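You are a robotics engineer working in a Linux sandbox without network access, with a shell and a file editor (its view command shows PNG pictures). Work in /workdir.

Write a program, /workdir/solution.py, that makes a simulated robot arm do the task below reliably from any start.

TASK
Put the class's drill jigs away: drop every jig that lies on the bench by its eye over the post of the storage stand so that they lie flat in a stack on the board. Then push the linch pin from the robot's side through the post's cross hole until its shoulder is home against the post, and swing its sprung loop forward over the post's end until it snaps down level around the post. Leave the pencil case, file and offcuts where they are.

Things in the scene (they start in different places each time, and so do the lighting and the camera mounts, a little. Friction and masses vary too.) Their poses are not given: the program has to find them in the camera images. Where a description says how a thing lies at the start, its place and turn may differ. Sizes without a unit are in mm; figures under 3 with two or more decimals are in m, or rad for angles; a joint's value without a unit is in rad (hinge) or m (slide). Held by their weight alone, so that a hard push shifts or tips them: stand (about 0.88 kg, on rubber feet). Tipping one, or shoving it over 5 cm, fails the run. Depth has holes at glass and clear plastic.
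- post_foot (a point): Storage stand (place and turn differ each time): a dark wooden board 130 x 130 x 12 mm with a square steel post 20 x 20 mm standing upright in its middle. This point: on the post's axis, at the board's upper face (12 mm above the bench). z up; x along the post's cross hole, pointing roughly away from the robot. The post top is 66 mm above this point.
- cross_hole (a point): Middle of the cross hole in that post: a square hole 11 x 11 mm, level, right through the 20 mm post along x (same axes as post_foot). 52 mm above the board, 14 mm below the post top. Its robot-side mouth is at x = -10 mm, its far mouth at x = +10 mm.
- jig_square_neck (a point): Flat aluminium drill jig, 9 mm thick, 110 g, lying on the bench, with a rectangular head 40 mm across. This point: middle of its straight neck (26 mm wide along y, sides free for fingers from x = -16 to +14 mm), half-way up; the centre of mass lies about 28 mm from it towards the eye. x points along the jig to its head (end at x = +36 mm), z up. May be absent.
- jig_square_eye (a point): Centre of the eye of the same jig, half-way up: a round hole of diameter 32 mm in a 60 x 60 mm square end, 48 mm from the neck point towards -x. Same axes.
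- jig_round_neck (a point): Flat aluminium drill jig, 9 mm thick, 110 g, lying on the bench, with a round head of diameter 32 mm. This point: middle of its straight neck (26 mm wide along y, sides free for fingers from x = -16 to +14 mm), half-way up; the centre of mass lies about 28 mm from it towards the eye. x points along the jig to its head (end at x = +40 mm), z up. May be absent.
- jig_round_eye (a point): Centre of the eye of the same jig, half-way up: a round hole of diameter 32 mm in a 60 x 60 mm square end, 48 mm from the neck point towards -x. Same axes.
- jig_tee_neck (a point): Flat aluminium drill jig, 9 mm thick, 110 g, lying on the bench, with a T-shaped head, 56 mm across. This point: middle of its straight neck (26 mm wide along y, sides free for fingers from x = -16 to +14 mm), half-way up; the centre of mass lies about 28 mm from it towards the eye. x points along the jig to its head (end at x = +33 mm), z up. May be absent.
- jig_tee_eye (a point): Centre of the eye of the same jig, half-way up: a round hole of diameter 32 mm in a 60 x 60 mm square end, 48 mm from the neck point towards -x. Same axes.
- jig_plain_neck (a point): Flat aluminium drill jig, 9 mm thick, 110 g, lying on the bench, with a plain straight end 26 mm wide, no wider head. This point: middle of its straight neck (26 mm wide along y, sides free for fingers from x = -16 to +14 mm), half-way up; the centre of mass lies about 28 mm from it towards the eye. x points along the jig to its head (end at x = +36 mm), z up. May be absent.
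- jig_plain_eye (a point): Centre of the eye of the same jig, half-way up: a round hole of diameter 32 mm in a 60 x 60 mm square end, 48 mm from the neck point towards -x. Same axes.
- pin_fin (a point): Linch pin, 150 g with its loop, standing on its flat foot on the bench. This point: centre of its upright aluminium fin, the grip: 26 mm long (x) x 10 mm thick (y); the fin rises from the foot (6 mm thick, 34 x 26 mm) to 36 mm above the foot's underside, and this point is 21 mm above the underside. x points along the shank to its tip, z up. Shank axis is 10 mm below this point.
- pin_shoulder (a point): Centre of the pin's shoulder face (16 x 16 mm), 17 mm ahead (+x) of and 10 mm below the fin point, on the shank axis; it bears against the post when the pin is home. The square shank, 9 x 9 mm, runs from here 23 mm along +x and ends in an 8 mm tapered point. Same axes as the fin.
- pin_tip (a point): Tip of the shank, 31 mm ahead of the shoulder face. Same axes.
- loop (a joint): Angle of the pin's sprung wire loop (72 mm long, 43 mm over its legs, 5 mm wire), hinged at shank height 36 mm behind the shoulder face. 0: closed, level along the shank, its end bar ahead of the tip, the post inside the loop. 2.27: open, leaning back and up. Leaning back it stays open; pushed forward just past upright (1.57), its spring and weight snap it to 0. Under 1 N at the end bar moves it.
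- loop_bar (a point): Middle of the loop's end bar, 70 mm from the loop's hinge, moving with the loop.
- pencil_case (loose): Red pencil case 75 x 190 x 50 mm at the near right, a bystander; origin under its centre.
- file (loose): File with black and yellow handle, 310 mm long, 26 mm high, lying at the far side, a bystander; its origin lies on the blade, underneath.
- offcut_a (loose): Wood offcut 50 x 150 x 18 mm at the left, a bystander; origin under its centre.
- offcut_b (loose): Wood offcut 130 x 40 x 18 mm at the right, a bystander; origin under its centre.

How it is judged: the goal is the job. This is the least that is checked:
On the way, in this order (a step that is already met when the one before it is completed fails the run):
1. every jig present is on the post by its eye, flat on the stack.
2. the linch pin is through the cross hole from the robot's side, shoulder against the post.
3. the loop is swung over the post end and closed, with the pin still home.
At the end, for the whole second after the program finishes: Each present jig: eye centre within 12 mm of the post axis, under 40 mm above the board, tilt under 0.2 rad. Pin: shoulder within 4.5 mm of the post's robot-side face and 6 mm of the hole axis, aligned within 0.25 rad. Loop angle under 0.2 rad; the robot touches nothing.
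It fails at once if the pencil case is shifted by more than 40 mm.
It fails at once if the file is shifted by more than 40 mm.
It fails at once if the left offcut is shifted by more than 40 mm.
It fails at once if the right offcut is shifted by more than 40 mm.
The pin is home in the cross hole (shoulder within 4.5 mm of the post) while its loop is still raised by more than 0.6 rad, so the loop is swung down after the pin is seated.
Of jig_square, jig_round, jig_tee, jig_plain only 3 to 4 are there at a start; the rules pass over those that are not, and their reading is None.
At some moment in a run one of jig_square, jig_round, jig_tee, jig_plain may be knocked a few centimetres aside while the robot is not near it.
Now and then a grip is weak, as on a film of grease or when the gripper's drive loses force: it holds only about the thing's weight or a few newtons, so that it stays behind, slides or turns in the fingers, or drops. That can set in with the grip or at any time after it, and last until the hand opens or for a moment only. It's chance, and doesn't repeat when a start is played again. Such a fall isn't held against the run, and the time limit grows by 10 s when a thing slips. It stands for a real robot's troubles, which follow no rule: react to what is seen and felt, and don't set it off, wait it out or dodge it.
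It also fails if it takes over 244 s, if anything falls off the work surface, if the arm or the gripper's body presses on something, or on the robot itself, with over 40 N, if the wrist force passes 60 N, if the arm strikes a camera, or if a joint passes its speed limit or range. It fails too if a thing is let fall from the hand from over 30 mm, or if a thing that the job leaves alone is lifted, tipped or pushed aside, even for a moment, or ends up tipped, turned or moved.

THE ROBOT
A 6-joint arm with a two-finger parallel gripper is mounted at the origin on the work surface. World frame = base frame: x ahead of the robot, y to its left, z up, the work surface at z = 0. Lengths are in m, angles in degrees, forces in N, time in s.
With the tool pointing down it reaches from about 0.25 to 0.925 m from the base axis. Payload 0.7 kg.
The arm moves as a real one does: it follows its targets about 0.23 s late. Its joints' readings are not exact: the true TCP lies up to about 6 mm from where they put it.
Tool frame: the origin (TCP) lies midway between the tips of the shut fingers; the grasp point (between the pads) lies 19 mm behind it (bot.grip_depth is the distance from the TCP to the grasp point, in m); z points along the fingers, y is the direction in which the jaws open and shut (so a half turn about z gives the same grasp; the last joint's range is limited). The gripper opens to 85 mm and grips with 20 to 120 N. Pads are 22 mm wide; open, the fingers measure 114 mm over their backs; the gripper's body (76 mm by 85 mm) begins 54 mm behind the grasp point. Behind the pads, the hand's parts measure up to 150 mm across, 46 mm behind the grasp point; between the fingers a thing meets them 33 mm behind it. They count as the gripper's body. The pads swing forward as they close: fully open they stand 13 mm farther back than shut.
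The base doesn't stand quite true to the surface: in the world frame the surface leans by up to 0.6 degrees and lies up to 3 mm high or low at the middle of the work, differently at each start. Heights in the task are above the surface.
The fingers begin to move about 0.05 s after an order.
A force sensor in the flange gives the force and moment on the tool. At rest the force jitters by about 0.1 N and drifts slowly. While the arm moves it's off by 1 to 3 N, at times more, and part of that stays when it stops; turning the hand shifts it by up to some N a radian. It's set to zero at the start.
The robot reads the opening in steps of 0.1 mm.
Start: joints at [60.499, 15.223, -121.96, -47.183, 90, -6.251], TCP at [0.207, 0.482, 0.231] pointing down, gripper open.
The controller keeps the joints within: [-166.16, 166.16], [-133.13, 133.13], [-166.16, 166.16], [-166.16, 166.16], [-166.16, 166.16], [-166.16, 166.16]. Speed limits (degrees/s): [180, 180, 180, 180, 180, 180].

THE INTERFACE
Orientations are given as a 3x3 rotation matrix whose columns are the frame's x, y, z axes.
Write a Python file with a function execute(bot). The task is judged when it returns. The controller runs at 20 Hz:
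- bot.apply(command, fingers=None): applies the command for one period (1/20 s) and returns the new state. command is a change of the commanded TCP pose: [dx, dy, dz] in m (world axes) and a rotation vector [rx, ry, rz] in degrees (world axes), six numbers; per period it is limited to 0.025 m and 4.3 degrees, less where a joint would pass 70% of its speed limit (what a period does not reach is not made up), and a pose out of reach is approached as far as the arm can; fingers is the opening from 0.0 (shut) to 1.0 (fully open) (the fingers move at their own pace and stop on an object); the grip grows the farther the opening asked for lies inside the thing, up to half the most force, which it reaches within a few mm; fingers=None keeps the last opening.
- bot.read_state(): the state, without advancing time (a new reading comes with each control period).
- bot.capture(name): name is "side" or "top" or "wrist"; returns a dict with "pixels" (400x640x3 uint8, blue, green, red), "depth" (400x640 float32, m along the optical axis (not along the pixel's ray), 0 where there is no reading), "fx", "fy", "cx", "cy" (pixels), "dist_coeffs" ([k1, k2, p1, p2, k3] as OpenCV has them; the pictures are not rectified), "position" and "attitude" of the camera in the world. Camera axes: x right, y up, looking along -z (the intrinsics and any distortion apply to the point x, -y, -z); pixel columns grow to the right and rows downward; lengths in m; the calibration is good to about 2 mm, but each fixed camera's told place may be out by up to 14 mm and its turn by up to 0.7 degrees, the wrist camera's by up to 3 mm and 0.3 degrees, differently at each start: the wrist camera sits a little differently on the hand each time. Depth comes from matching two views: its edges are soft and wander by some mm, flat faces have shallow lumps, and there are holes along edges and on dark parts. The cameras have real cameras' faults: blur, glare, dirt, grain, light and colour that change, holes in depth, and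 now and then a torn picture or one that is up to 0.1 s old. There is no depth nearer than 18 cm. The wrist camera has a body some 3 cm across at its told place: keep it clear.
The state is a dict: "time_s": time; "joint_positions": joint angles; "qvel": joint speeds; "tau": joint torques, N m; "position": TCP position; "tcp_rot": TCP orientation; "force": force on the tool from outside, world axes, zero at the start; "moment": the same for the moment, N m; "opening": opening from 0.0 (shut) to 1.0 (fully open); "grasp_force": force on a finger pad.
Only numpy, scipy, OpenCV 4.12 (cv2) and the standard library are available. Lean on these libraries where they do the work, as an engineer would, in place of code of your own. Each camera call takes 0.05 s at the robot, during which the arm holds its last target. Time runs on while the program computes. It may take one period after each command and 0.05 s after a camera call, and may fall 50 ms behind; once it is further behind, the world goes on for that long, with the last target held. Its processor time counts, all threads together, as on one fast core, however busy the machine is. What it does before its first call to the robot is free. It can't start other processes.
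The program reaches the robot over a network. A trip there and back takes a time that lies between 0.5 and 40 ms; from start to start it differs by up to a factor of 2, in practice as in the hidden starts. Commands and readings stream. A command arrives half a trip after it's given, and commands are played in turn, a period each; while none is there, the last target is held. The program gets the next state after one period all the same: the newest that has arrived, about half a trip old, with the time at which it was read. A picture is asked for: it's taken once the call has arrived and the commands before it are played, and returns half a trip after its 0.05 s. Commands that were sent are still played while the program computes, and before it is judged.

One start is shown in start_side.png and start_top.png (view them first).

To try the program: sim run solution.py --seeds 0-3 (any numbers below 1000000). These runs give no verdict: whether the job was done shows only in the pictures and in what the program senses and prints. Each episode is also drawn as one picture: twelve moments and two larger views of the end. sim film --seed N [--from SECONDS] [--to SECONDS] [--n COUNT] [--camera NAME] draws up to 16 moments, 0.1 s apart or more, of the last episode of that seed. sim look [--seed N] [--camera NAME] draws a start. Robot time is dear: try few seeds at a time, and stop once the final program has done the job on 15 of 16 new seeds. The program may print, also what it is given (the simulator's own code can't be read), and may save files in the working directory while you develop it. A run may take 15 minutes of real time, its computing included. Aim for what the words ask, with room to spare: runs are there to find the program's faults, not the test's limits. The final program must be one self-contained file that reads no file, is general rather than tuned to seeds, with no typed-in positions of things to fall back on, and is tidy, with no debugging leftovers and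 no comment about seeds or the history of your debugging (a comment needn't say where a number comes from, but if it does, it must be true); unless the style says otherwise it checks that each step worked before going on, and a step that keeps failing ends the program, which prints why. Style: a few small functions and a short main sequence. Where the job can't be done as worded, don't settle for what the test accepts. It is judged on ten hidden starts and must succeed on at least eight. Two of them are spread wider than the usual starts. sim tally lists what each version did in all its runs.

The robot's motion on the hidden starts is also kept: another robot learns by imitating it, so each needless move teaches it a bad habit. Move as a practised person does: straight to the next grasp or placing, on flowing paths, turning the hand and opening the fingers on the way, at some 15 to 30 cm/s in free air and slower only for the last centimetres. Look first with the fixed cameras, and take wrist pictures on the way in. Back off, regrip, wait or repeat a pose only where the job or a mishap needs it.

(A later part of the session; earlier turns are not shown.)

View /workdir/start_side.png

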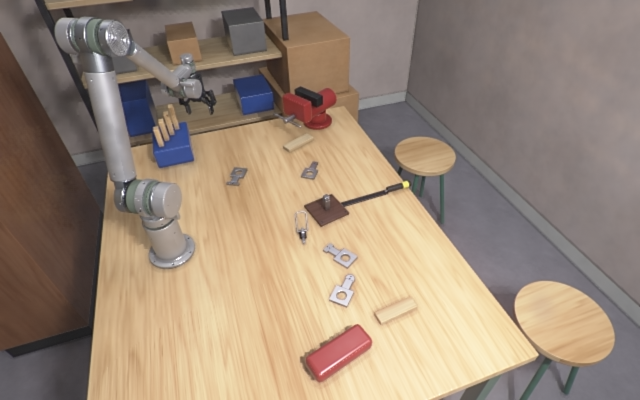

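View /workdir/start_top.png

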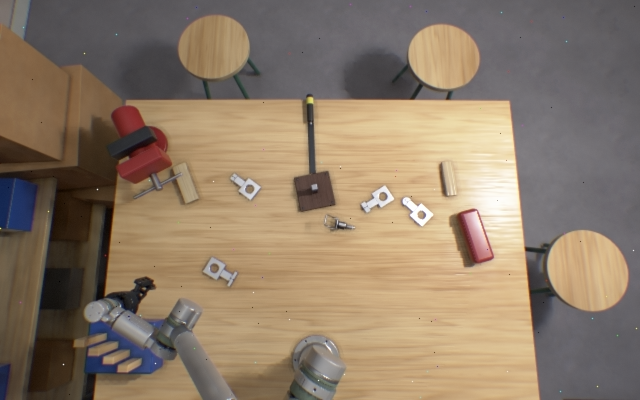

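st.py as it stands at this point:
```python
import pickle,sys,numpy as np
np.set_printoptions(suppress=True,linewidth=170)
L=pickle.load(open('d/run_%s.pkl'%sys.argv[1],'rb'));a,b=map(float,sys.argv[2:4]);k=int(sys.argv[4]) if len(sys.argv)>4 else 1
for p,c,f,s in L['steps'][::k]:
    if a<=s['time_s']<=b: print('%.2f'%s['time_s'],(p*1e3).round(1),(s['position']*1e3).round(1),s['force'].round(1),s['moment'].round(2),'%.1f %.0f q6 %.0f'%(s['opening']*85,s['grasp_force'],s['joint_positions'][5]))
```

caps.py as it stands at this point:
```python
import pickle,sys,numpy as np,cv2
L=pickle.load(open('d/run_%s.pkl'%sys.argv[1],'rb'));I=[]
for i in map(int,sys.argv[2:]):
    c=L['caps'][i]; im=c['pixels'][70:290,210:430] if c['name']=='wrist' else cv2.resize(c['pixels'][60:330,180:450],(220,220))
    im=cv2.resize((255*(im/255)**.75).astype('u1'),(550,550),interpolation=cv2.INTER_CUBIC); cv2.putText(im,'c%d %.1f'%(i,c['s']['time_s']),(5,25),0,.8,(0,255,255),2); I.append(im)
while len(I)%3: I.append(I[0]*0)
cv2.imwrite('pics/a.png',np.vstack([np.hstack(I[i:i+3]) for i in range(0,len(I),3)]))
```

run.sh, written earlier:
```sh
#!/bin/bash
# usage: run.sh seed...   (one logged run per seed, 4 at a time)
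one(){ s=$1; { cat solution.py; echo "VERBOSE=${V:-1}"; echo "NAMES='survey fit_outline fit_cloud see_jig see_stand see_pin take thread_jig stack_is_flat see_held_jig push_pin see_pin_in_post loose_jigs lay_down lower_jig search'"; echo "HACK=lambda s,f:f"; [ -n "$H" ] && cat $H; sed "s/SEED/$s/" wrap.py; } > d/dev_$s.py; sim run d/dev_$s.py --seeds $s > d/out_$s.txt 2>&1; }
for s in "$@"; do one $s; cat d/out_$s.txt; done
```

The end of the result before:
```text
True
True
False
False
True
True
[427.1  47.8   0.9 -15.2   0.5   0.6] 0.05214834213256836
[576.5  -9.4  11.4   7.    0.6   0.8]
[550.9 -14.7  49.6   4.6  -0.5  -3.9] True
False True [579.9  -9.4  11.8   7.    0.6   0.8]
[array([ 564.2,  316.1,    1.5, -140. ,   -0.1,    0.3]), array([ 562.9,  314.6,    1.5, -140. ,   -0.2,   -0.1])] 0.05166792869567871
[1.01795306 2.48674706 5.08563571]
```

```bash
cd /workdir; V=0 ./run.sh 1 2 3 | cut -c1-200
```

```text
seed 1: ran (45.46 s, 0.42 s of it while the program computed)
  peaks (forces smoothed over 0.04 s; joint_speed as a share of its limit): {'wrist_N': 5.72, 'joint_speed': 0.57}
  printed:
      0.32 c2 survey ([580.0, 68.0, 12.0, -10.0, -0.0, 0.0], ([450.3, -260.5, 0.0, 30.0, -0.0, 0.0], [337.0, 388.0, 0.0, 180.0, -0.0, 0.0], [571.4, 348.3, 0.0, -10.0, -0.0, 0.0]), [435.0, -120.3, 0.0,
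      2.38 c3 see_jig [343.8, 367.7, -1.9, -174.8, -0.6, 0.8] 27ms
      3.88 c3 take [3.1, 0.4, -3.1, 0.0, -0.0, 0.0] 31ms
      7.79 c4 see_held_jig [531.6, 80.0, 96.5, -11.9, 0.0, -0.7] 17ms
      7.79 c4 see_stand [586.7, 52.5, 7.4, -7.2, -0.1, 1.2] 39ms
     10.09 c4 lower_jig True 27ms
     10.24 c4 thread_jig [539.1, 58.6, 8.4, -7.2, -0.1, 1.2] 193ms
     11.05 c5 stack_is_flat True 2ms
     12.57 c6 see_jig [582.4, 334.3, -4.9, -4.3, -0.3, 1.1] 43ms
     14.12 c6 take [2.2, -0.7, -3.3, 0.0, -0.0, 0.0] 35ms
     16.38 c7 see_held_jig [543.1, 63.4, 92.8, -9.3, -0.4, 0.5] 17ms
     16.38 c7 see_stand [586.6, 52.2, 7.3, -7.1, -0.0, 1.2] 40ms
     18.48 c7 lower_jig True 30ms
     18.62 c7 thread_jig [539.2, 58.2, 17.3, -7.1, -0.0, 1.2] 163ms
     19.43 c8 stack_is_flat True 3ms
     21.05 c9 see_jig [458.9, -276.9, -3.0, 33.2, 0.3, 1.2] 30ms
     22.55 c9 take [2.5, 0.7, -3.3, 0.0, -0.0, 0.0] 30ms
     23.65 c9 give_up_grip [457.4, -278.1, 0.0, 33.3, -0.0, 0.0] 19ms
     23.65 c9 thread_jig [457.4, -278.1, 0.0, 33.3, -0.0, 0.0] 23ms
     24.91 c10 see_jig [457.1, -272.5, -2.9, 33.1, 0.3, 1.2] 28ms
     26.41 c10 take [2.5, 0.6, -3.4, 0.0, -0.0, 0.0] 32ms
     28.92 c11 see_held_jig [542.9, 60.6, 93.6, -9.4, 0.1, -0.4] 21ms
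     28.97 c11 see_stand [586.5, 52.1, 7.2, -7.2, -0.0, 1.2] 48ms
     30.87 c11 lower_jig True 30ms
     31.02 c11 thread_jig [539.3, 58.1, 26.3, -7.2, -0.0, 1.2] 185ms
     31.83 c12 stack_is_flat True 5ms
     33.10 c14 see_pin [440.7, -134.6, -2.6, 54.5, 0.1, 1.2] 103ms
     33.10 c14 is_home False 0ms
     34.90 c14 take [0.7, 0.5, -13.9, 0.0, -0.0, 0.0] 42ms
     37.17 c15 see_stand [586.2, 52.3, 6.9, -7.4, -0.0, 1.2] 31ms
     39.62 c15 push_pin -0.00 41ms
     40.17 c15 insert_pin [561.8, 55.6, 48.4, -7.4, -0.0, 1.2] 149ms
     40.98 c16 see_stand [585.6, 52.4, 7.3, -7.3, -0.0, 1.2] 39ms
     41.05 c16 see_pin [558.5, 54.7, 46.0, -7.6, -1.8, -3.6] 54ms
     41.05 c16 is_home True 0ms
     44.06 c17 see_stand [585.7, 52.2, 7.7, -7.2, -0.0, 1.2] 30ms
     44.06 c17 is_home True 0ms
     44.06 c17 loop_is_shut True 48ms
    Done: 3 jigs stacked, pin home, loop shut.
seed 1 drawn, picture: /workdir/pics/film_11_1.png
1 run
seed 2: ran (55.54 s, 0.43 s of it while the program computed)
  peaks (forces smoothed over 0.04 s; joint_speed as a share of its limit): {'wrist_N': 5.05, 'joint_speed': 0.37}
  printed:
      0.45 c2 survey ([604.0, 0.0, 12.0, 5.0, -0.0, 0.0], ([639.5, -219.4, 0.0, -160.0, -0.0, 0.0], [504.8, -376.1, 0.0, 40.0, -0.0, 0.0], [387.9, 296.8, 0.0, 50.0, -0.0, 0.0], [539.4, 303.7, 0.0, 10.
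      2.06 c3 see_jig [367.4, 292.4, -2.3, 48.8, -0.1, 0.3] 39ms
      3.56 c3 take [3.4, -0.2, -2.9, 0.0, -0.0, 0.0] 32ms
      6.17 c4 see_held_jig [557.8, -1.1, 95.5, 4.3, 0.8, -1.4] 13ms
      6.17 c4 see_stand [589.0, -2.3, 7.2, 5.1, 0.2, 0.6] 30ms
      8.37 c4 lower_jig True 31ms
      8.52 c4 thread_jig [541.2, -6.6, 7.6, 5.1, 0.2, 0.6] 156ms
      9.33 c5 stack_is_flat True 3ms
     10.89 c6 see_jig [519.5, 303.5, -2.6, 6.9, -0.1, 0.5] 41ms
     12.39 c6 take [1.9, -0.6, -3.4, 0.0, -0.0, 0.0] 34ms
     14.86 c7 see_held_jig [541.3, -3.4, 91.2, 4.5, 0.9, 0.4] 20ms
     14.86 c7 see_stand [588.4, -2.4, 7.1, 5.3, 0.3, 0.6] 46ms
     16.46 c7 lower_jig True 33ms
     16.61 c7 thread_jig [540.7, -6.9, 16.6, 5.3, 0.3, 0.6] 173ms
     17.42 c8 stack_is_flat True 5ms
     19.93 c9 see_jig [626.1, -220.2, -6.2, -157.5, 0.7, 0.6] 43ms
     21.48 c9 take [3.7, -0.3, -3.2, 0.0, -0.0, 0.0] 35ms
     25.19 c10 see_held_jig [540.8, -6.8, 91.2, 4.6, 1.3, -0.4] 18ms
     25.19 c10 see_stand [588.1, -2.4, 6.9, 5.2, 0.2, 0.6] 44ms
     26.64 c10 lower_jig True 30ms
     26.79 c10 thread_jig [540.5, -6.8, 25.4, 5.2, 0.2, 0.6] 195ms
     27.60 c11 stack_is_flat True 4ms
     29.32 c12 see_jig [488.3, -377.1, -7.4, 38.1, 0.6, 0.4] 28ms
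     30.82 c12 take [2.6, 0.8, -3.4, 0.0, -0.0, 0.0] 31ms
     31.92 c12 give_up_grip [485.7, -378.4, 0.0, 38.1, -0.0, 0.0] 17ms
     31.92 c12 thread_jig [485.7, -378.4, 0.0, 38.1, -0.0, 0.0] 21ms
     33.23 c13 see_jig [486.1, -375.0, -7.5, 38.1, 0.6, 0.4] 42ms
     34.77 c13 take [2.7, 0.5, -3.3, 0.0, -0.0, 0.0] 32ms
     37.53 c14 see_held_jig [541.6, -6.2, 90.9, 3.5, 0.5, -0.4] 13ms
     37.53 c14 see_stand [588.6, -2.8, 6.9, 5.1, 0.2, 0.6] 31ms
     38.88 c14 lower_jig True 29ms
     39.03 c14 thread_jig [541.1, -7.2, 34.4, 5.1, 0.2, 0.6] 152ms
     39.85 c15 stack_is_flat True 3ms
     42.11 c16 see_pin [455.9, 167.1, -2.8, 155.5, 0.3, 0.4] 87ms
     42.11 c16 is_home False 0ms
     44.01 c16 take [0.5, 0.2, -13.6, 0.0, -0.0, 0.0] 44ms
     47.38 c17 see_stand [587.8, -3.1, 6.8, 5.3, 0.3, 0.6] 52ms
     49.77 c17 push_pin -0.00 46ms
     50.33 c17 insert_pin [562.6, -5.7, 48.0, 5.3, 0.3, 0.6] 226ms
     51.13 c18 see_stand [587.7, -3.2, 7.0, 5.3, 0.2, 0.6] 33ms
     51.13 c18 see_pin [561.6, -8.7, 45.7, 4.1, -1.0, -2.8] 50ms
     51.13 c18 is_home True 0ms
     54.14 c19 see_stand [587.7, -3.4, 7.5, 5.3, 0.2, 0.6] 34ms
     54.14 c19 is_home True 0ms
     54.14 c19 loop_is_shut True 53ms
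    Done: 4 jigs stacked, pin home, loop shut.
seed 2 drawn, picture: /workdir/pics/film_12_2.png
1 run
seed 3: ran (49.94 s, 0.43 s of it while the program computed)
  peaks (forces smoothed over 0.04 s; joint_speed as a share of its limit): {'wrist_N': 26.06, 'joint_speed': 0.36}
  printed:
      0.31 c2 survey ([584.0, -32.0, 12.0, 0.0, -0.0, 0.0], ([587.5, 310.3, 0.0, 60.0, -0.0, 0.0], [505.0, -228.0, 0.0, 180.0, -0.0, 0.0], [396.8, 207.9, 0.0, 40.0, -0.0, 0.0]), [446.3, 117.8, 0.0, 10
      2.17 c3 see_jig [393.0, 219.5, -5.0, 45.8, -0.1, 0.2] 32ms
      3.67 c3 take [2.5, 0.2, -3.2, 0.0, -0.0, 0.0] 32ms
      6.14 c4 see_held_jig [537.5, -28.8, 95.6, -1.0, 0.4, -1.1] 13ms
      6.14 c4 see_stand [582.9, -21.5, 7.0, 4.0, 0.3, 0.2] 30ms
      8.29 c4 lower_jig True 30ms
      8.44 c4 thread_jig [535.0, -24.9, 7.2, 4.0, 0.3, 0.2] 150ms
      9.25 c5 stack_is_flat True 2ms
     10.86 c6 see_jig [581.0, 324.2, -3.9, 57.4, -0.2, 0.2] 32ms
     12.36 c6 take [2.0, 0.5, -3.4, 0.0, -0.0, 0.0] 35ms
     14.93 c7 see_held_jig [537.5, -22.7, 90.4, 3.0, 1.3, -0.8] 21ms
     14.93 c7 see_stand [582.8, -22.0, 7.0, 4.1, 0.3, 0.2] 50ms
     16.48 c7 lower_jig True 36ms
     16.62 c7 thread_jig [535.0, -25.4, 16.1, 4.1, 0.3, 0.2] 179ms
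     17.43 c8 stack_is_flat True 3ms
     20.19 c9 see_jig [499.4, -216.0, -5.5, 179.3, 0.3, -0.1] 28ms
     21.74 c9 take [3.8, -0.4, -3.3, 0.0, -0.0, 0.0] 35ms
     22.84 c9 give_up_grip [502.6, -216.1, 0.0, 179.2, -0.0, 0.0] 20ms
     22.84 c9 thread_jig [502.6, -216.1, 0.0, 179.2, -0.0, 0.0] 24ms
     24.11 c10 see_jig [498.9, -218.3, -5.5, 178.7, 0.3, -0.1] 40ms
     25.61 c10 take [4.0, -0.0, -3.4, 0.0, -0.0, 0.0] 34ms
     29.62 c11 see_held_jig [534.1, -24.9, 90.3, 3.2, 1.3, -0.8] 18ms
     29.62 c11 see_stand [582.6, -21.5, 7.0, 4.1, 0.3, 0.2] 42ms
     31.07 c11 lower_jig True 32ms
     31.22 c11 thread_jig [534.8, -25.0, 25.2, 4.1, 0.3, 0.2] 203ms
     32.02 c12 stack_is_flat True 5ms
     33.62 c14 see_pin [438.6, 131.6, -4.8, 103.2, -0.1, 0.2] 93ms
     33.62 c14 is_home False 0ms
     35.52 c14 take [0.7, -0.1, -13.7, 0.0, -0.0, 0.0] 43ms
     38.08 c15 see_stand [582.4, -22.4, 6.9, 4.2, 0.3, 0.2] 47ms
     40.52 c15 push_pin -0.00 43ms
     41.08 c15 insert_pin [556.4, -24.6, 48.0, 4.2, 0.3, 0.2] 191ms
     41.88 c16 see_stand [582.2, -22.0, 7.2, 4.1, 0.3, 0.2] 35ms
     41.94 c16 see_pin [550.5, -25.7, 46.3, 2.3, -1.0, -2.4] 44ms
     41.94 c16 is_home False 0ms
     43.74 c16 take [0.3, -0.0, -13.9, 0.0, -0.0, 0.0] 36ms
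     44.09 c16 push_pin 0.00 8ms
     44.64 c16 insert_pin [550.5, -24.6, 48.3, 4.1, 0.3, 0.2] 19ms
     45.46 c17 see_stand [582.1, -22.0, 7.0, 4.1, 0.3, 0.2] 33ms
     45.51 c17 see_pin [554.7, -24.9, 45.2, 0.6, -0.8, -4.5] 44ms
     45.51 c17 is_home True 0ms
     48.52 c18 see_stand [582.2, -22.1, 7.4, 4.2, 0.3, 0.2] 43ms
     48.57 c18 is_home True 0ms
     48.57 c18 loop_is_shut True 69ms
    Done: 3 jigs stacked, pin home, loop shut.
seed 3 drawn, picture: /workdir/pics/film_13_3.png
1 run
```

```bash
cd /workdir; python3 st.py 1 22.4 23.7; echo; python3 st.py 2 30.7 31.5; echo;  python3 st.py 3 21.6 22.4; echo; python3 st.py 3 39.9 45; python3 caps.py 3 15 16 17 18 9 11
```

View /workdir/pics/a.png

```text



Traceback (most recent call last):
  File "/workdir/st.py", line 3, in <module>
    L=pickle.load(open('d/run_%s.pkl'%sys.argv[1],'rb'));a,b=map(float,sys.argv[2:4]);k=int(sys.argv[4]) if len(sys.argv)>4 else 1
ModuleNotFoundError: No module named 'program'
Traceback (most recent call last):
  File "/workdir/st.py", line 3, in <module>
    L=pickle.load(open('d/run_%s.pkl'%sys.argv[1],'rb'));a,b=map(float,sys.argv[2:4]);k=int(sys.argv[4]) if len(sys.argv)>4 else 1
ModuleNotFoundError: No module named 'program'
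Traceback (most recent call last):
  File "/workdir/st.py", line 3, in <module>
    L=pickle.load(open('d/run_%s.pkl'%sys.argv[1],'rb'));a,b=map(float,sys.argv[2:4]);k=int(sys.argv[4]) if len(sys.argv)>4 else 1
ModuleNotFoundError: No module named 'program'
Traceback (most recent call last):
  File "/workdir/st.py", line 3, in <module>
    L=pickle.load(open('d/run_%s.pkl'%sys.argv[1],'rb'));a,b=map(float,sys.argv[2:4]);k=int(sys.argv[4]) if len(sys.argv)>4 else 1
ModuleNotFoundError: No module named 'program'
Traceback (most recent call last):
  File "/workdir/caps.py", line 2, in <module>
    L=pickle.load(open('d/run_%s.pkl'%sys.argv[1],'rb'));I=[]
ModuleNotFoundError: No module named 'program'
```

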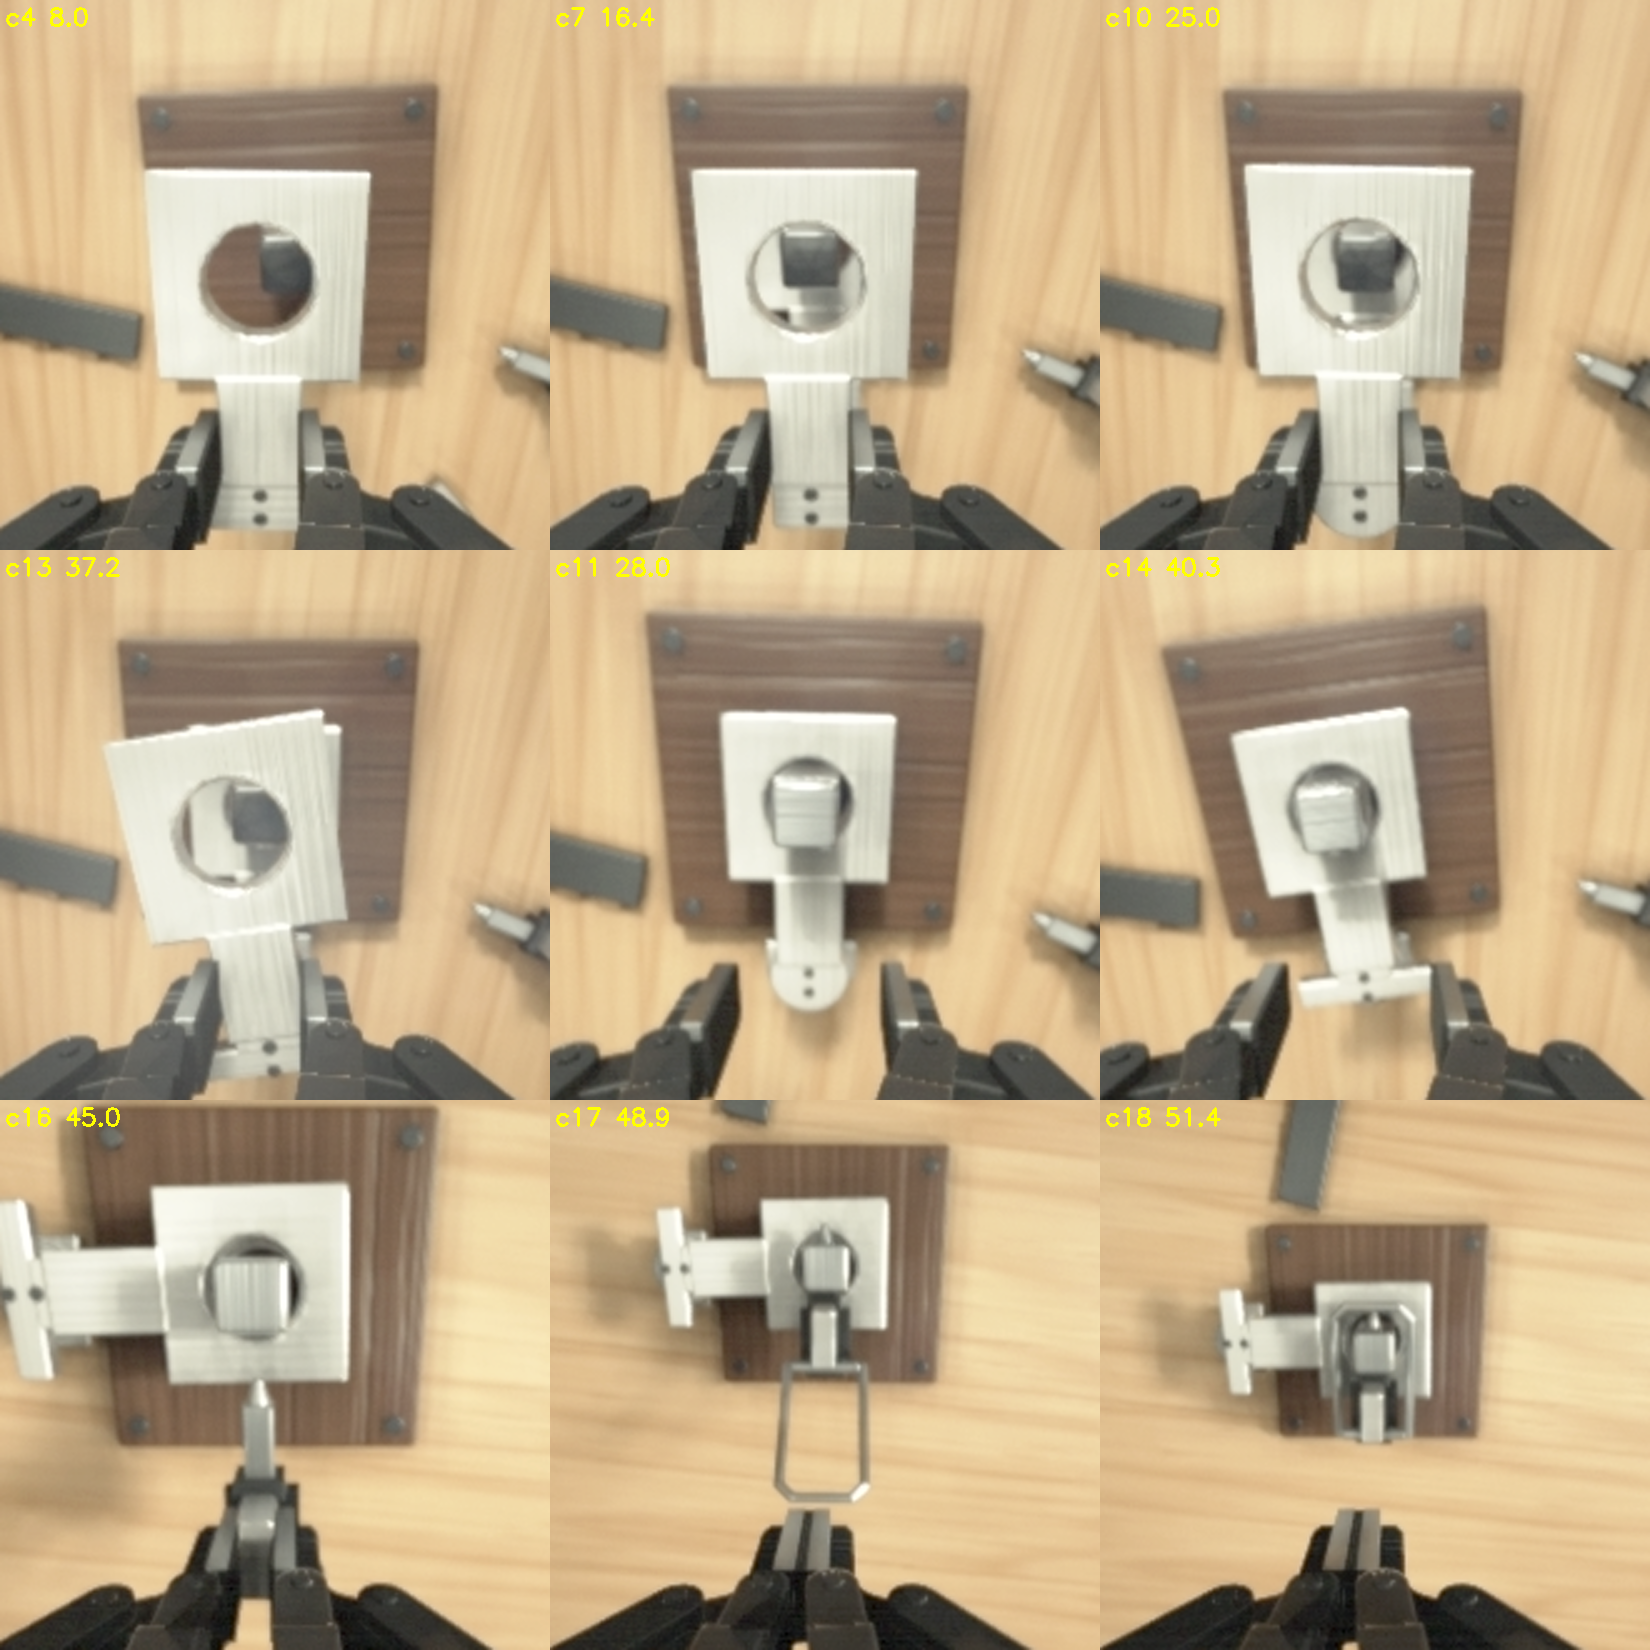

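```bash
cd /workdir; cat > program.py <<'E'
from collections import namedtuple
Kind = namedtuple("Kind", "grip width opening height standoff hang")
E
python3 st.py 1 22.4 23.7; echo; python3 st.py 2 30.7 31.3; echo;  python3 st.py 3 21.6 22.2; echo; python3 st.py 3 39.9 41; python3 st.py 3 43.3 44.4; python3 caps.py 3 15 16 17 18 9 11
```

View /workdir/pics/a.png

```text
22.40 [ 456.4 -278.5   -1. ] [ 456.4 -278.4   -0.3] [-2.7 -0.6  0.4] [ 0.01 -0.01 -0.01] 37.3 0 q6 -71
22.45 [ 456.4 -278.5   -1. ] [ 456.6 -278.5   -0.2] [-2.3 -1.1  0.4] [-0.01 -0.04  0.  ] 30.1 0 q6 -71
22.50 [ 456.4 -278.5   -1. ] [ 457.1 -278.8    0.3] [-2.9 -1.2  6.8] [0.02 0.03 0.03] 23.6 62 q6 -71
22.55 [ 456.4 -278.5   -1. ] [ 457.3 -278.8    0.3] [-3.  -1.2  2.1] [-0.04  0.05  0.02] 23.6 60 q6 -71
22.60 [ 456.4 -278.5   -0.6] [ 457.3 -278.8    0.3] [-3.1 -1.   2.4] [-0.05  0.05 -0.01] 23.6 60 q6 -71
22.65 [ 456.4 -278.5    1.2] [ 457.3 -278.8    0.3] [-3.1 -1.2  2.2] [-0.05  0.06  0.02] 23.6 60 q6 -71
22.70 [ 456.4 -278.5    5. ] [ 457.3 -278.8    0.3] [-2.7 -0.8  2.1] [ 0.01 -0.03 -0.01] 23.6 60 q6 -71
22.75 [ 456.4 -278.5   11.1] [ 457.2 -278.7    0.2] [-2.3 -0.9  0.1] [-0.02 -0.03  0.  ] 25.1 20 q6 -71
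22.80 [ 457.2 -278.7    0.2] [ 456.8 -278.4   -0.1] [-2.4 -0.9  1.7] [-0.06 -0.05 -0.02] 25.3 16 q6 -71
22.85 [ 457.2 -278.7    0.2] [ 456.2 -278.     0.3] [-2.3 -0.7 -0.8] [-0.02  0.01 -0.  ] 25.3 16 q6 -71
22.90 [ 457.1 -278.6    0.1] [ 456.3 -278.1    1.4] [-2.  -0.7  0.4] [-0.01  0.    0.01] 25.3 15 q6 -71
22.95 [ 457.1 -278.5    0.1] [ 456.4 -278.1    1.4] [-2.5 -0.2 -0.3] [-0.01  0.02  0.  ] 25.3 15 q6 -71
23.00 [ 457.  -278.4   -0. ] [ 456.4 -278.     1.4] [-2.6 -0.6 -0.2] [-0.    0.    0.01] 25.3 15 q6 -71
23.05 [ 457.  -278.2   -0.1] [ 456.5 -277.9    1.4] [-2.6 -0.3 -0.4] [-0.    0.   -0.01] 25.3 15 q6 -71
23.10 [ 457.  -278.1   -0.1] [ 456.6 -277.8    1.5] [-2.8 -0.4 -0.6] [0.02 0.   0.01] 25.3 15 q6 -71
23.15 [ 456.9 -278.1   -0.2] [ 457.  -277.9    1.7] [-2.8 -0.7 -0.3] [ 0.02  0.01 -0.  ] 25.3 15 q6 -71
23.20 [ 456.9 -278.1   -0.1] [ 457.3 -278.1    2. ] [-2.3 -0.4 -0.4] [ 0.01  0.01 -0.02] 25.3 15 q6 -71
23.25 [ 456.9 -278.2   -0.1] [ 457.5 -278.1    2.1] [-2.4 -0.8 -0.3] [-0.    0.01 -0.01] 25.0 26 q6 -71
23.30 [ 456.7 -278.3   -0.1] [ 457.5 -278.2    2. ] [-2.4 -0.5 -0.3] [ 0.01  0.   -0.01] 25.1 21 q6 -71
23.35 [ 456.6 -278.4   -0. ] [ 457.5 -278.1    1.7] [-2.6 -0.9  0. ] [-0.   -0.   -0.01] 25.1 21 q6 -71
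23.40 [ 456.5 -278.5   -0. ] [ 457.5 -278.1    1.5] [-2.4 -1.   0.1] [ 0.   -0.03 -0.  ] 25.1 21 q6 -71
23.45 [ 456.4 -278.5    0. ] [ 457.4 -278.1    1.3] [-2.4 -0.7  0.5] [ 0.01 -0.05  0.  ] 25.1 21 q6 -71
23.50 [ 456.4 -278.6    0. ] [ 457.4 -278.1    1.2] [-2.6 -0.8  0.6] [ 0.01 -0.06 -0.01] 25.1 21 q6 -71
23.55 [ 456.4 -278.6    0. ] [ 457.4 -278.1    1.1] [-2.3 -0.8  0.9] [ 0.02 -0.06 -0.02] 25.1 21 q6 -71
23.60 [ 456.4 -278.5    0. ] [ 457.4 -278.     1. ] [-2.3 -0.7  0.3] [-0.    0.01 -0.  ] 29.8 0 q6 -71
23.65 [ 456.4 -278.5   -0. ] [ 457.3 -278.     0.9] [-2.6 -0.7  0.3] [ 0.02 -0.01 -0.01] 37.1 0 q6 -71
23.70 [ 456.4 -278.5    0.4] [ 457.3 -278.     0.8] [-2.3 -0.5  0.1] [ 0.   -0.01  0.01] 41.8 0 q6 -71

30.72 [ 485.9 -379.    -5.4] [ 486.4 -379.    -4.4] [-0.9 -1.1  0.1] [-0.    0.01 -0.02] 30.1 0 q6 -81
30.77 [ 485.9 -379.    -5.4] [ 486.8 -379.3   -4. ] [ 0.3 -1.6  5.4] [ 0.01 -0.03 -0.01] 23.5 62 q6 -81
30.82 [ 485.9 -379.    -5.4] [ 486.8 -379.4   -4. ] [-1.  -0.4  3.7] [ 0.14  0.09 -0.01] 23.5 61 q6 -81
30.87 [ 485.9 -379.    -5. ] [ 486.8 -379.4   -4. ] [-1.2 -0.4  3.7] [ 0.15  0.12 -0.01] 23.5 61 q6 -81
30.92 [ 485.9 -379.    -3.3] [ 486.8 -379.4   -4. ] [-1.  -0.4  3.6] [ 0.15  0.09 -0.  ] 23.5 61 q6 -81
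30.97 [ 485.9 -379.     0.3] [ 486.8 -379.4   -4. ] [-0.8 -1.1  2.5] [-0.04 -0.   -0.05] 23.5 61 q6 -81
31.02 [ 485.9 -379.     6.2] [ 486.6 -379.2   -4.2] [-0.1 -1.2 -0.7] [-0.02 -0.03 -0.03] 25.2 19 q6 -81
31.07 [ 486.6 -379.2   -4.2] [ 486.  -378.7   -4.7] [ 0.1 -1.1  0.4] [-0.05 -0.06 -0.02] 25.5 8 q6 -81
31.12 [ 486.6 -379.2   -4.2] [ 485.1 -377.8   -4.8] [-0.5 -1.  -1.1] [0.03 0.01 0.  ] 25.5 8 q6 -81
31.17 [ 486.6 -379.1   -4.3] [ 485.  -377.7   -4.3] [-0.6 -1.2 -0.5] [ 0.01 -0.   -0.02] 25.5 8 q6 -81
31.22 [ 486.5 -379.    -4.4] [ 485.  -377.7   -4.2] [-0.7 -1.  -0.1] [-0.02 -0.02 -0.03] 25.5 8 q6 -81
31.27 [ 486.5 -378.8   -4.5] [ 485.  -377.7   -4.2] [-0.4 -1.1  0.1] [ 0.03 -0.01 -0.02] 25.5 8 q6 -81

21.64 [ 502.4 -216.    -3.5] [ 502.7 -216.2   -2.6] [-2.6 -1.2  0. ] [0.03 0.06 0.02] 30.1 0 q6 151
21.69 [ 502.4 -216.    -3.5] [ 503.1 -216.4   -2.2] [-3.  -0.1  8.6] [ 0.1   0.22 -0.01] 23.3 60 q6 151
21.74 [ 502.4 -216.    -3.5] [ 503.1 -216.4   -2.2] [-2.3 -0.5  2.8] [ 0.08  0.07 -0.  ] 23.3 59 q6 151
21.79 [ 502.4 -216.    -3.1] [ 503.1 -216.4   -2.2] [-2.5 -0.4  2.9] [0.07 0.09 0.02] 23.3 59 q6 151
21.84 [ 502.4 -216.    -1.4] [ 503.1 -216.4   -2.2] [-2.6 -0.4  2.7] [0.08 0.08 0.02] 23.3 59 q6 151
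21.89 [ 502.4 -216.     2.2] [ 503.1 -216.4   -2.2] [-2.2 -0.8  1.8] [-0.05  0.05 -0.  ] 23.3 59 q6 151
21.94 [ 502.4 -216.     7.9] [ 503.  -216.3   -2.3] [-2.  -0.7 -0.4] [-0.03  0.    0.01] 25.1 20 q6 151
21.99 [ 503.  -216.3   -2.3] [ 502.2 -215.9   -2.8] [-2.  -0.8 -0.8] [-0.05  0.    0.01] 25.6 4 q6 151
22.04 [ 503.  -216.3   -2.3] [ 501.3 -215.3   -2.7] [-2.  -0.5 -1.4] [-0.    0.04  0.01] 25.8 3 q6 151
22.09 [ 502.8 -216.3   -2.4] [ 501.3 -215.4   -1.8] [-2.2 -0.8 -0.5] [0.01 0.01 0.  ] 25.8 3 q6 151
22.14 [ 502.5 -216.2   -2.5] [ 501.3 -215.4   -1.7] [-2.4 -0.8 -1. ] [-0.02  0.02 -0.  ] 25.8 3 q6 151
22.19 [ 502.2 -216.1   -2.7] [ 501.3 -215.4   -1.7] [-2.5 -0.7 -0.6] [-0.01  0.02  0.01] 25.8 3 q6 151

39.92 [556.4 -26.   61.7] [552.7 -26.   62.2] [-0.3 -1.5 -1.5] [-0.03 -0.02 -0.03] 8.6 63 q6 -13
39.98 [556.8 -26.   61.7] [553.8 -25.9  62.2] [ 0.2 -1.9 -1.8] [-0.02  0.   -0.02] 8.6 63 q6 -13
40.02 [557.3 -25.9  61.7] [554.7 -25.8  62.2] [-0.2 -1.7 -1.8] [-0.   -0.01 -0.01] 8.6 63 q6 -13
40.08 [557.9 -25.9  61.7] [555.4 -25.8  62.2] [-0.  -1.6 -2.1] [-0.02 -0.01 -0.01] 8.6 63 q6 -13
40.12 [558.4 -25.8  61.7] [556.  -25.8  62.2] [-0.2 -1.9 -2. ] [-0.02  0.01 -0.  ] 8.6 63 q6 -13
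40.17 [558.8 -25.8  61.7] [556.5 -25.7  62.2] [-0.3 -1.9 -2.1] [-0.01 -0.01 -0.01] 8.6 63 q6 -13
40.23 [559.1 -25.8  61.7] [557.1 -25.7  62.2] [ 0.2 -1.3 -2. ] [-0.02 -0.   -0.01] 8.6 63 q6 -13
40.27 [559.3 -25.8  61.7] [557.6 -25.6  62.2] [-0.  -1.4 -1.6] [-0.03 -0.01 -0.01] 8.6 63 q6 -13
40.33 [559.4 -25.8  61.7] [558.1 -25.6  62.2] [-0.  -1.5 -2.2] [-0.04  0.   -0.02] 8.6 63 q6 -13
40.38 [559.3 -25.8  61.7] [558.3 -25.5  62.1] [-1.6 -2.4 -1.8] [-0.1   0.3  -0.04] 8.6 63 q6 -13
40.42 [559.2 -25.8  61.7] [558.3 -25.5  61.9] [-2.5 -2.4 -1.6] [-0.14  0.47 -0.03] 8.6 63 q6 -13
40.48 [559.2 -25.8  61.7] [558.4 -25.5  61.8] [-4.2 -2.3  0.3] [-0.14  0.76 -0.05] 8.6 63 q6 -13
40.52 [558.4 -25.5  61.8] [558.4 -25.5  61.8] [-5.3 -2.8  0.9] [-0.14  0.93 -0.04] 8.6 63 q6 -13
40.58 [558.4 -25.5  61.8] [558.4 -25.5  61.8] [-5.7 -2.7  1.3] [-0.16  0.99 -0.03] 8.6 63 q6 -13
40.62 [558.4 -25.5  61.8] [558.4 -25.6  61.8] [-2.4 -4.1 -1.9] [-0.41  0.39 -0.05] 13.3 3 q6 -13
40.67 [558.4 -25.5  61.8] [558.8 -25.5  62. ] [-0.2 -1.8 -0.2] [-0.01  0.02 -0.02] 20.7 0 q6 -13
40.73 [558.4 -25.5  62.3] [559.  -25.4  62.1] [-0.2 -1.9 -0.5] [-0.01  0.01 -0.02] 28.0 0 q6 -13
40.77 [558.4 -25.5  64. ] [559.  -25.3  62.1] [-0.6 -1.9 -0.3] [-0.    0.02 -0.02] 30.0 0 q6 -13
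40.83 [558.4 -25.5  67.7] [559.  -25.2  62.1] [-0.3 -1.7 -0.3] [-0.03 -0.01 -0.  ] 30.0 0 q6 -13
40.88 [558.4 -25.5  73.8] [559.  -25.2  62.1] [-0.3 -1.7 -0.3] [-0.02  0.   -0.02] 30.0 0 q6 -13
40.92 [558.4 -25.5  81.8] [558.9 -25.2  62.1] [ 0.1 -1.5 -0.7] [-0.01 -0.01 -0.01] 30.0 0 q6 -13
40.98 [558.4 -25.5  91.2] [558.2 -25.1  63.1] [ 0.6 -1.9 -0.9] [-0.02 -0.   -0.03] 30.0 0 q6 -13
43.34 [549.  -25.5  58.8] [549.1 -25.3  62.4] [ 0.  -1.9 -0.3] [ 0.01  0.04 -0.01] 30.0 0 q6 -11
43.39 [549.  -25.5  59.1] [549.2 -25.3  61. ] [ 0.1 -2.  -0.2] [ 0.01  0.03 -0.03] 30.0 0 q6 -11
43.44 [549.  -25.5  59.2] [549.2 -25.3  60.2] [ 0.5 -2.  -0.2] [-0.01  0.03  0.  ] 30.0 0 q6 -11
43.49 [549.  -25.5  59.2] [549.3 -25.3  59.9] [ 0.4 -1.8  0.1] [-0.01  0.02 -0.03] 30.0 0 q6 -11
43.54 [549.  -25.5  59.2] [549.4 -25.3  59.9] [ 0.5 -1.5  0.2] [-0.    0.04 -0.01] 25.3 0 q6 -11
43.59 [549.  -25.5  59.2] [549.5 -25.3  60. ] [ 0.4 -1.7  0.1] [ 0.    0.03 -0.01] 18.0 0 q6 -11
43.64 [549.  -25.5  59.2] [549.5 -25.4  60. ] [ 0.1 -2.6  0.2] [-0.09  0.07 -0.01] 10.6 0 q6 -11
43.69 [549.  -25.5  59.2] [549.6 -25.4  60.1] [-2.7 -1.9  3. ] [-0.08  0.47 -0.04] 8.5 61 q6 -11
43.74 [549.  -25.5  59.2] [549.6 -25.4  60.1] [-2.6 -1.9  3.2] [-0.05  0.48 -0.02] 8.5 61 q6 -11
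43.79 [549.  -25.5  59.3] [549.6 -25.4  60.1] [-2.7 -1.9  3.3] [-0.05  0.49 -0.01] 8.5 61 q6 -11
43.84 [549.3 -25.4  59.6] [549.6 -25.4  60.1] [-2.6 -2.   3. ] [-0.05  0.48 -0.01] 8.5 61 q6 -11
43.89 [549.7 -25.2  60.1] [549.6 -25.4  60.1] [-2.7 -1.8  3.3] [-0.06  0.49 -0.04] 8.5 61 q6 -11
43.94 [550.3 -25.   60.9] [549.6 -25.4  60.1] [-2.2 -2.   3.4] [-0.06  0.4  -0.05] 8.5 61 q6 -11
43.99 [551.1 -24.7  61.6] [549.5 -25.5  59.8] [-5.2 -2.9 12.9] [-0.23  0.54 -0.05] 8.5 62 q6 -11
44.04 [551.9 -24.5  62.1] [549.7 -25.5  59.7] [-11.6  -4.3  23. ] [-0.54  1.6  -0.11] 8.5 64 q6 -11
44.09 [549.7 -25.5  59.7] [549.8 -25.5  59.9] [-12.5  -6.5  22.4] [-1.06  1.75 -0.21] 8.5 64 q6 -11
44.14 [549.7 -25.5  59.7] [550.  -25.4  60.2] [-13.3  -9.   20.9] [-1.56  2.07 -0.25] 8.5 64 q6 -12
44.19 [549.7 -25.5  59.7] [549.9 -23.7  59.7] [ 0.3  1.4 -0.8] [ 0.2   0.02 -0.01] 13.2 0 q6 -12
44.24 [549.7 -25.5  59.7] [549.5 -23.4  59.1] [ 0.  -1.6 -0.1] [-0.02  0.   -0.02] 20.5 0 q6 -12
44.29 [549.7 -25.5  60.1] [549.3 -23.2  58.9] [ 0.5 -1.7  0. ] [-0.02 -0.   -0.01] 27.9 0 q6 -12
44.34 [549.7 -25.5  61.8] [549.2 -23.1  58.8] [ 0.7 -1.5 -0. ] [-0.01  0.01 -0.02] 30.0 0 q6 -12
44.39 [549.7 -25.5  65.6] [549.2 -23.1  58.8] [ 0.6 -1.5  0. ] [-0.01  0.   -0.01] 30.0 0 q6 -12
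```

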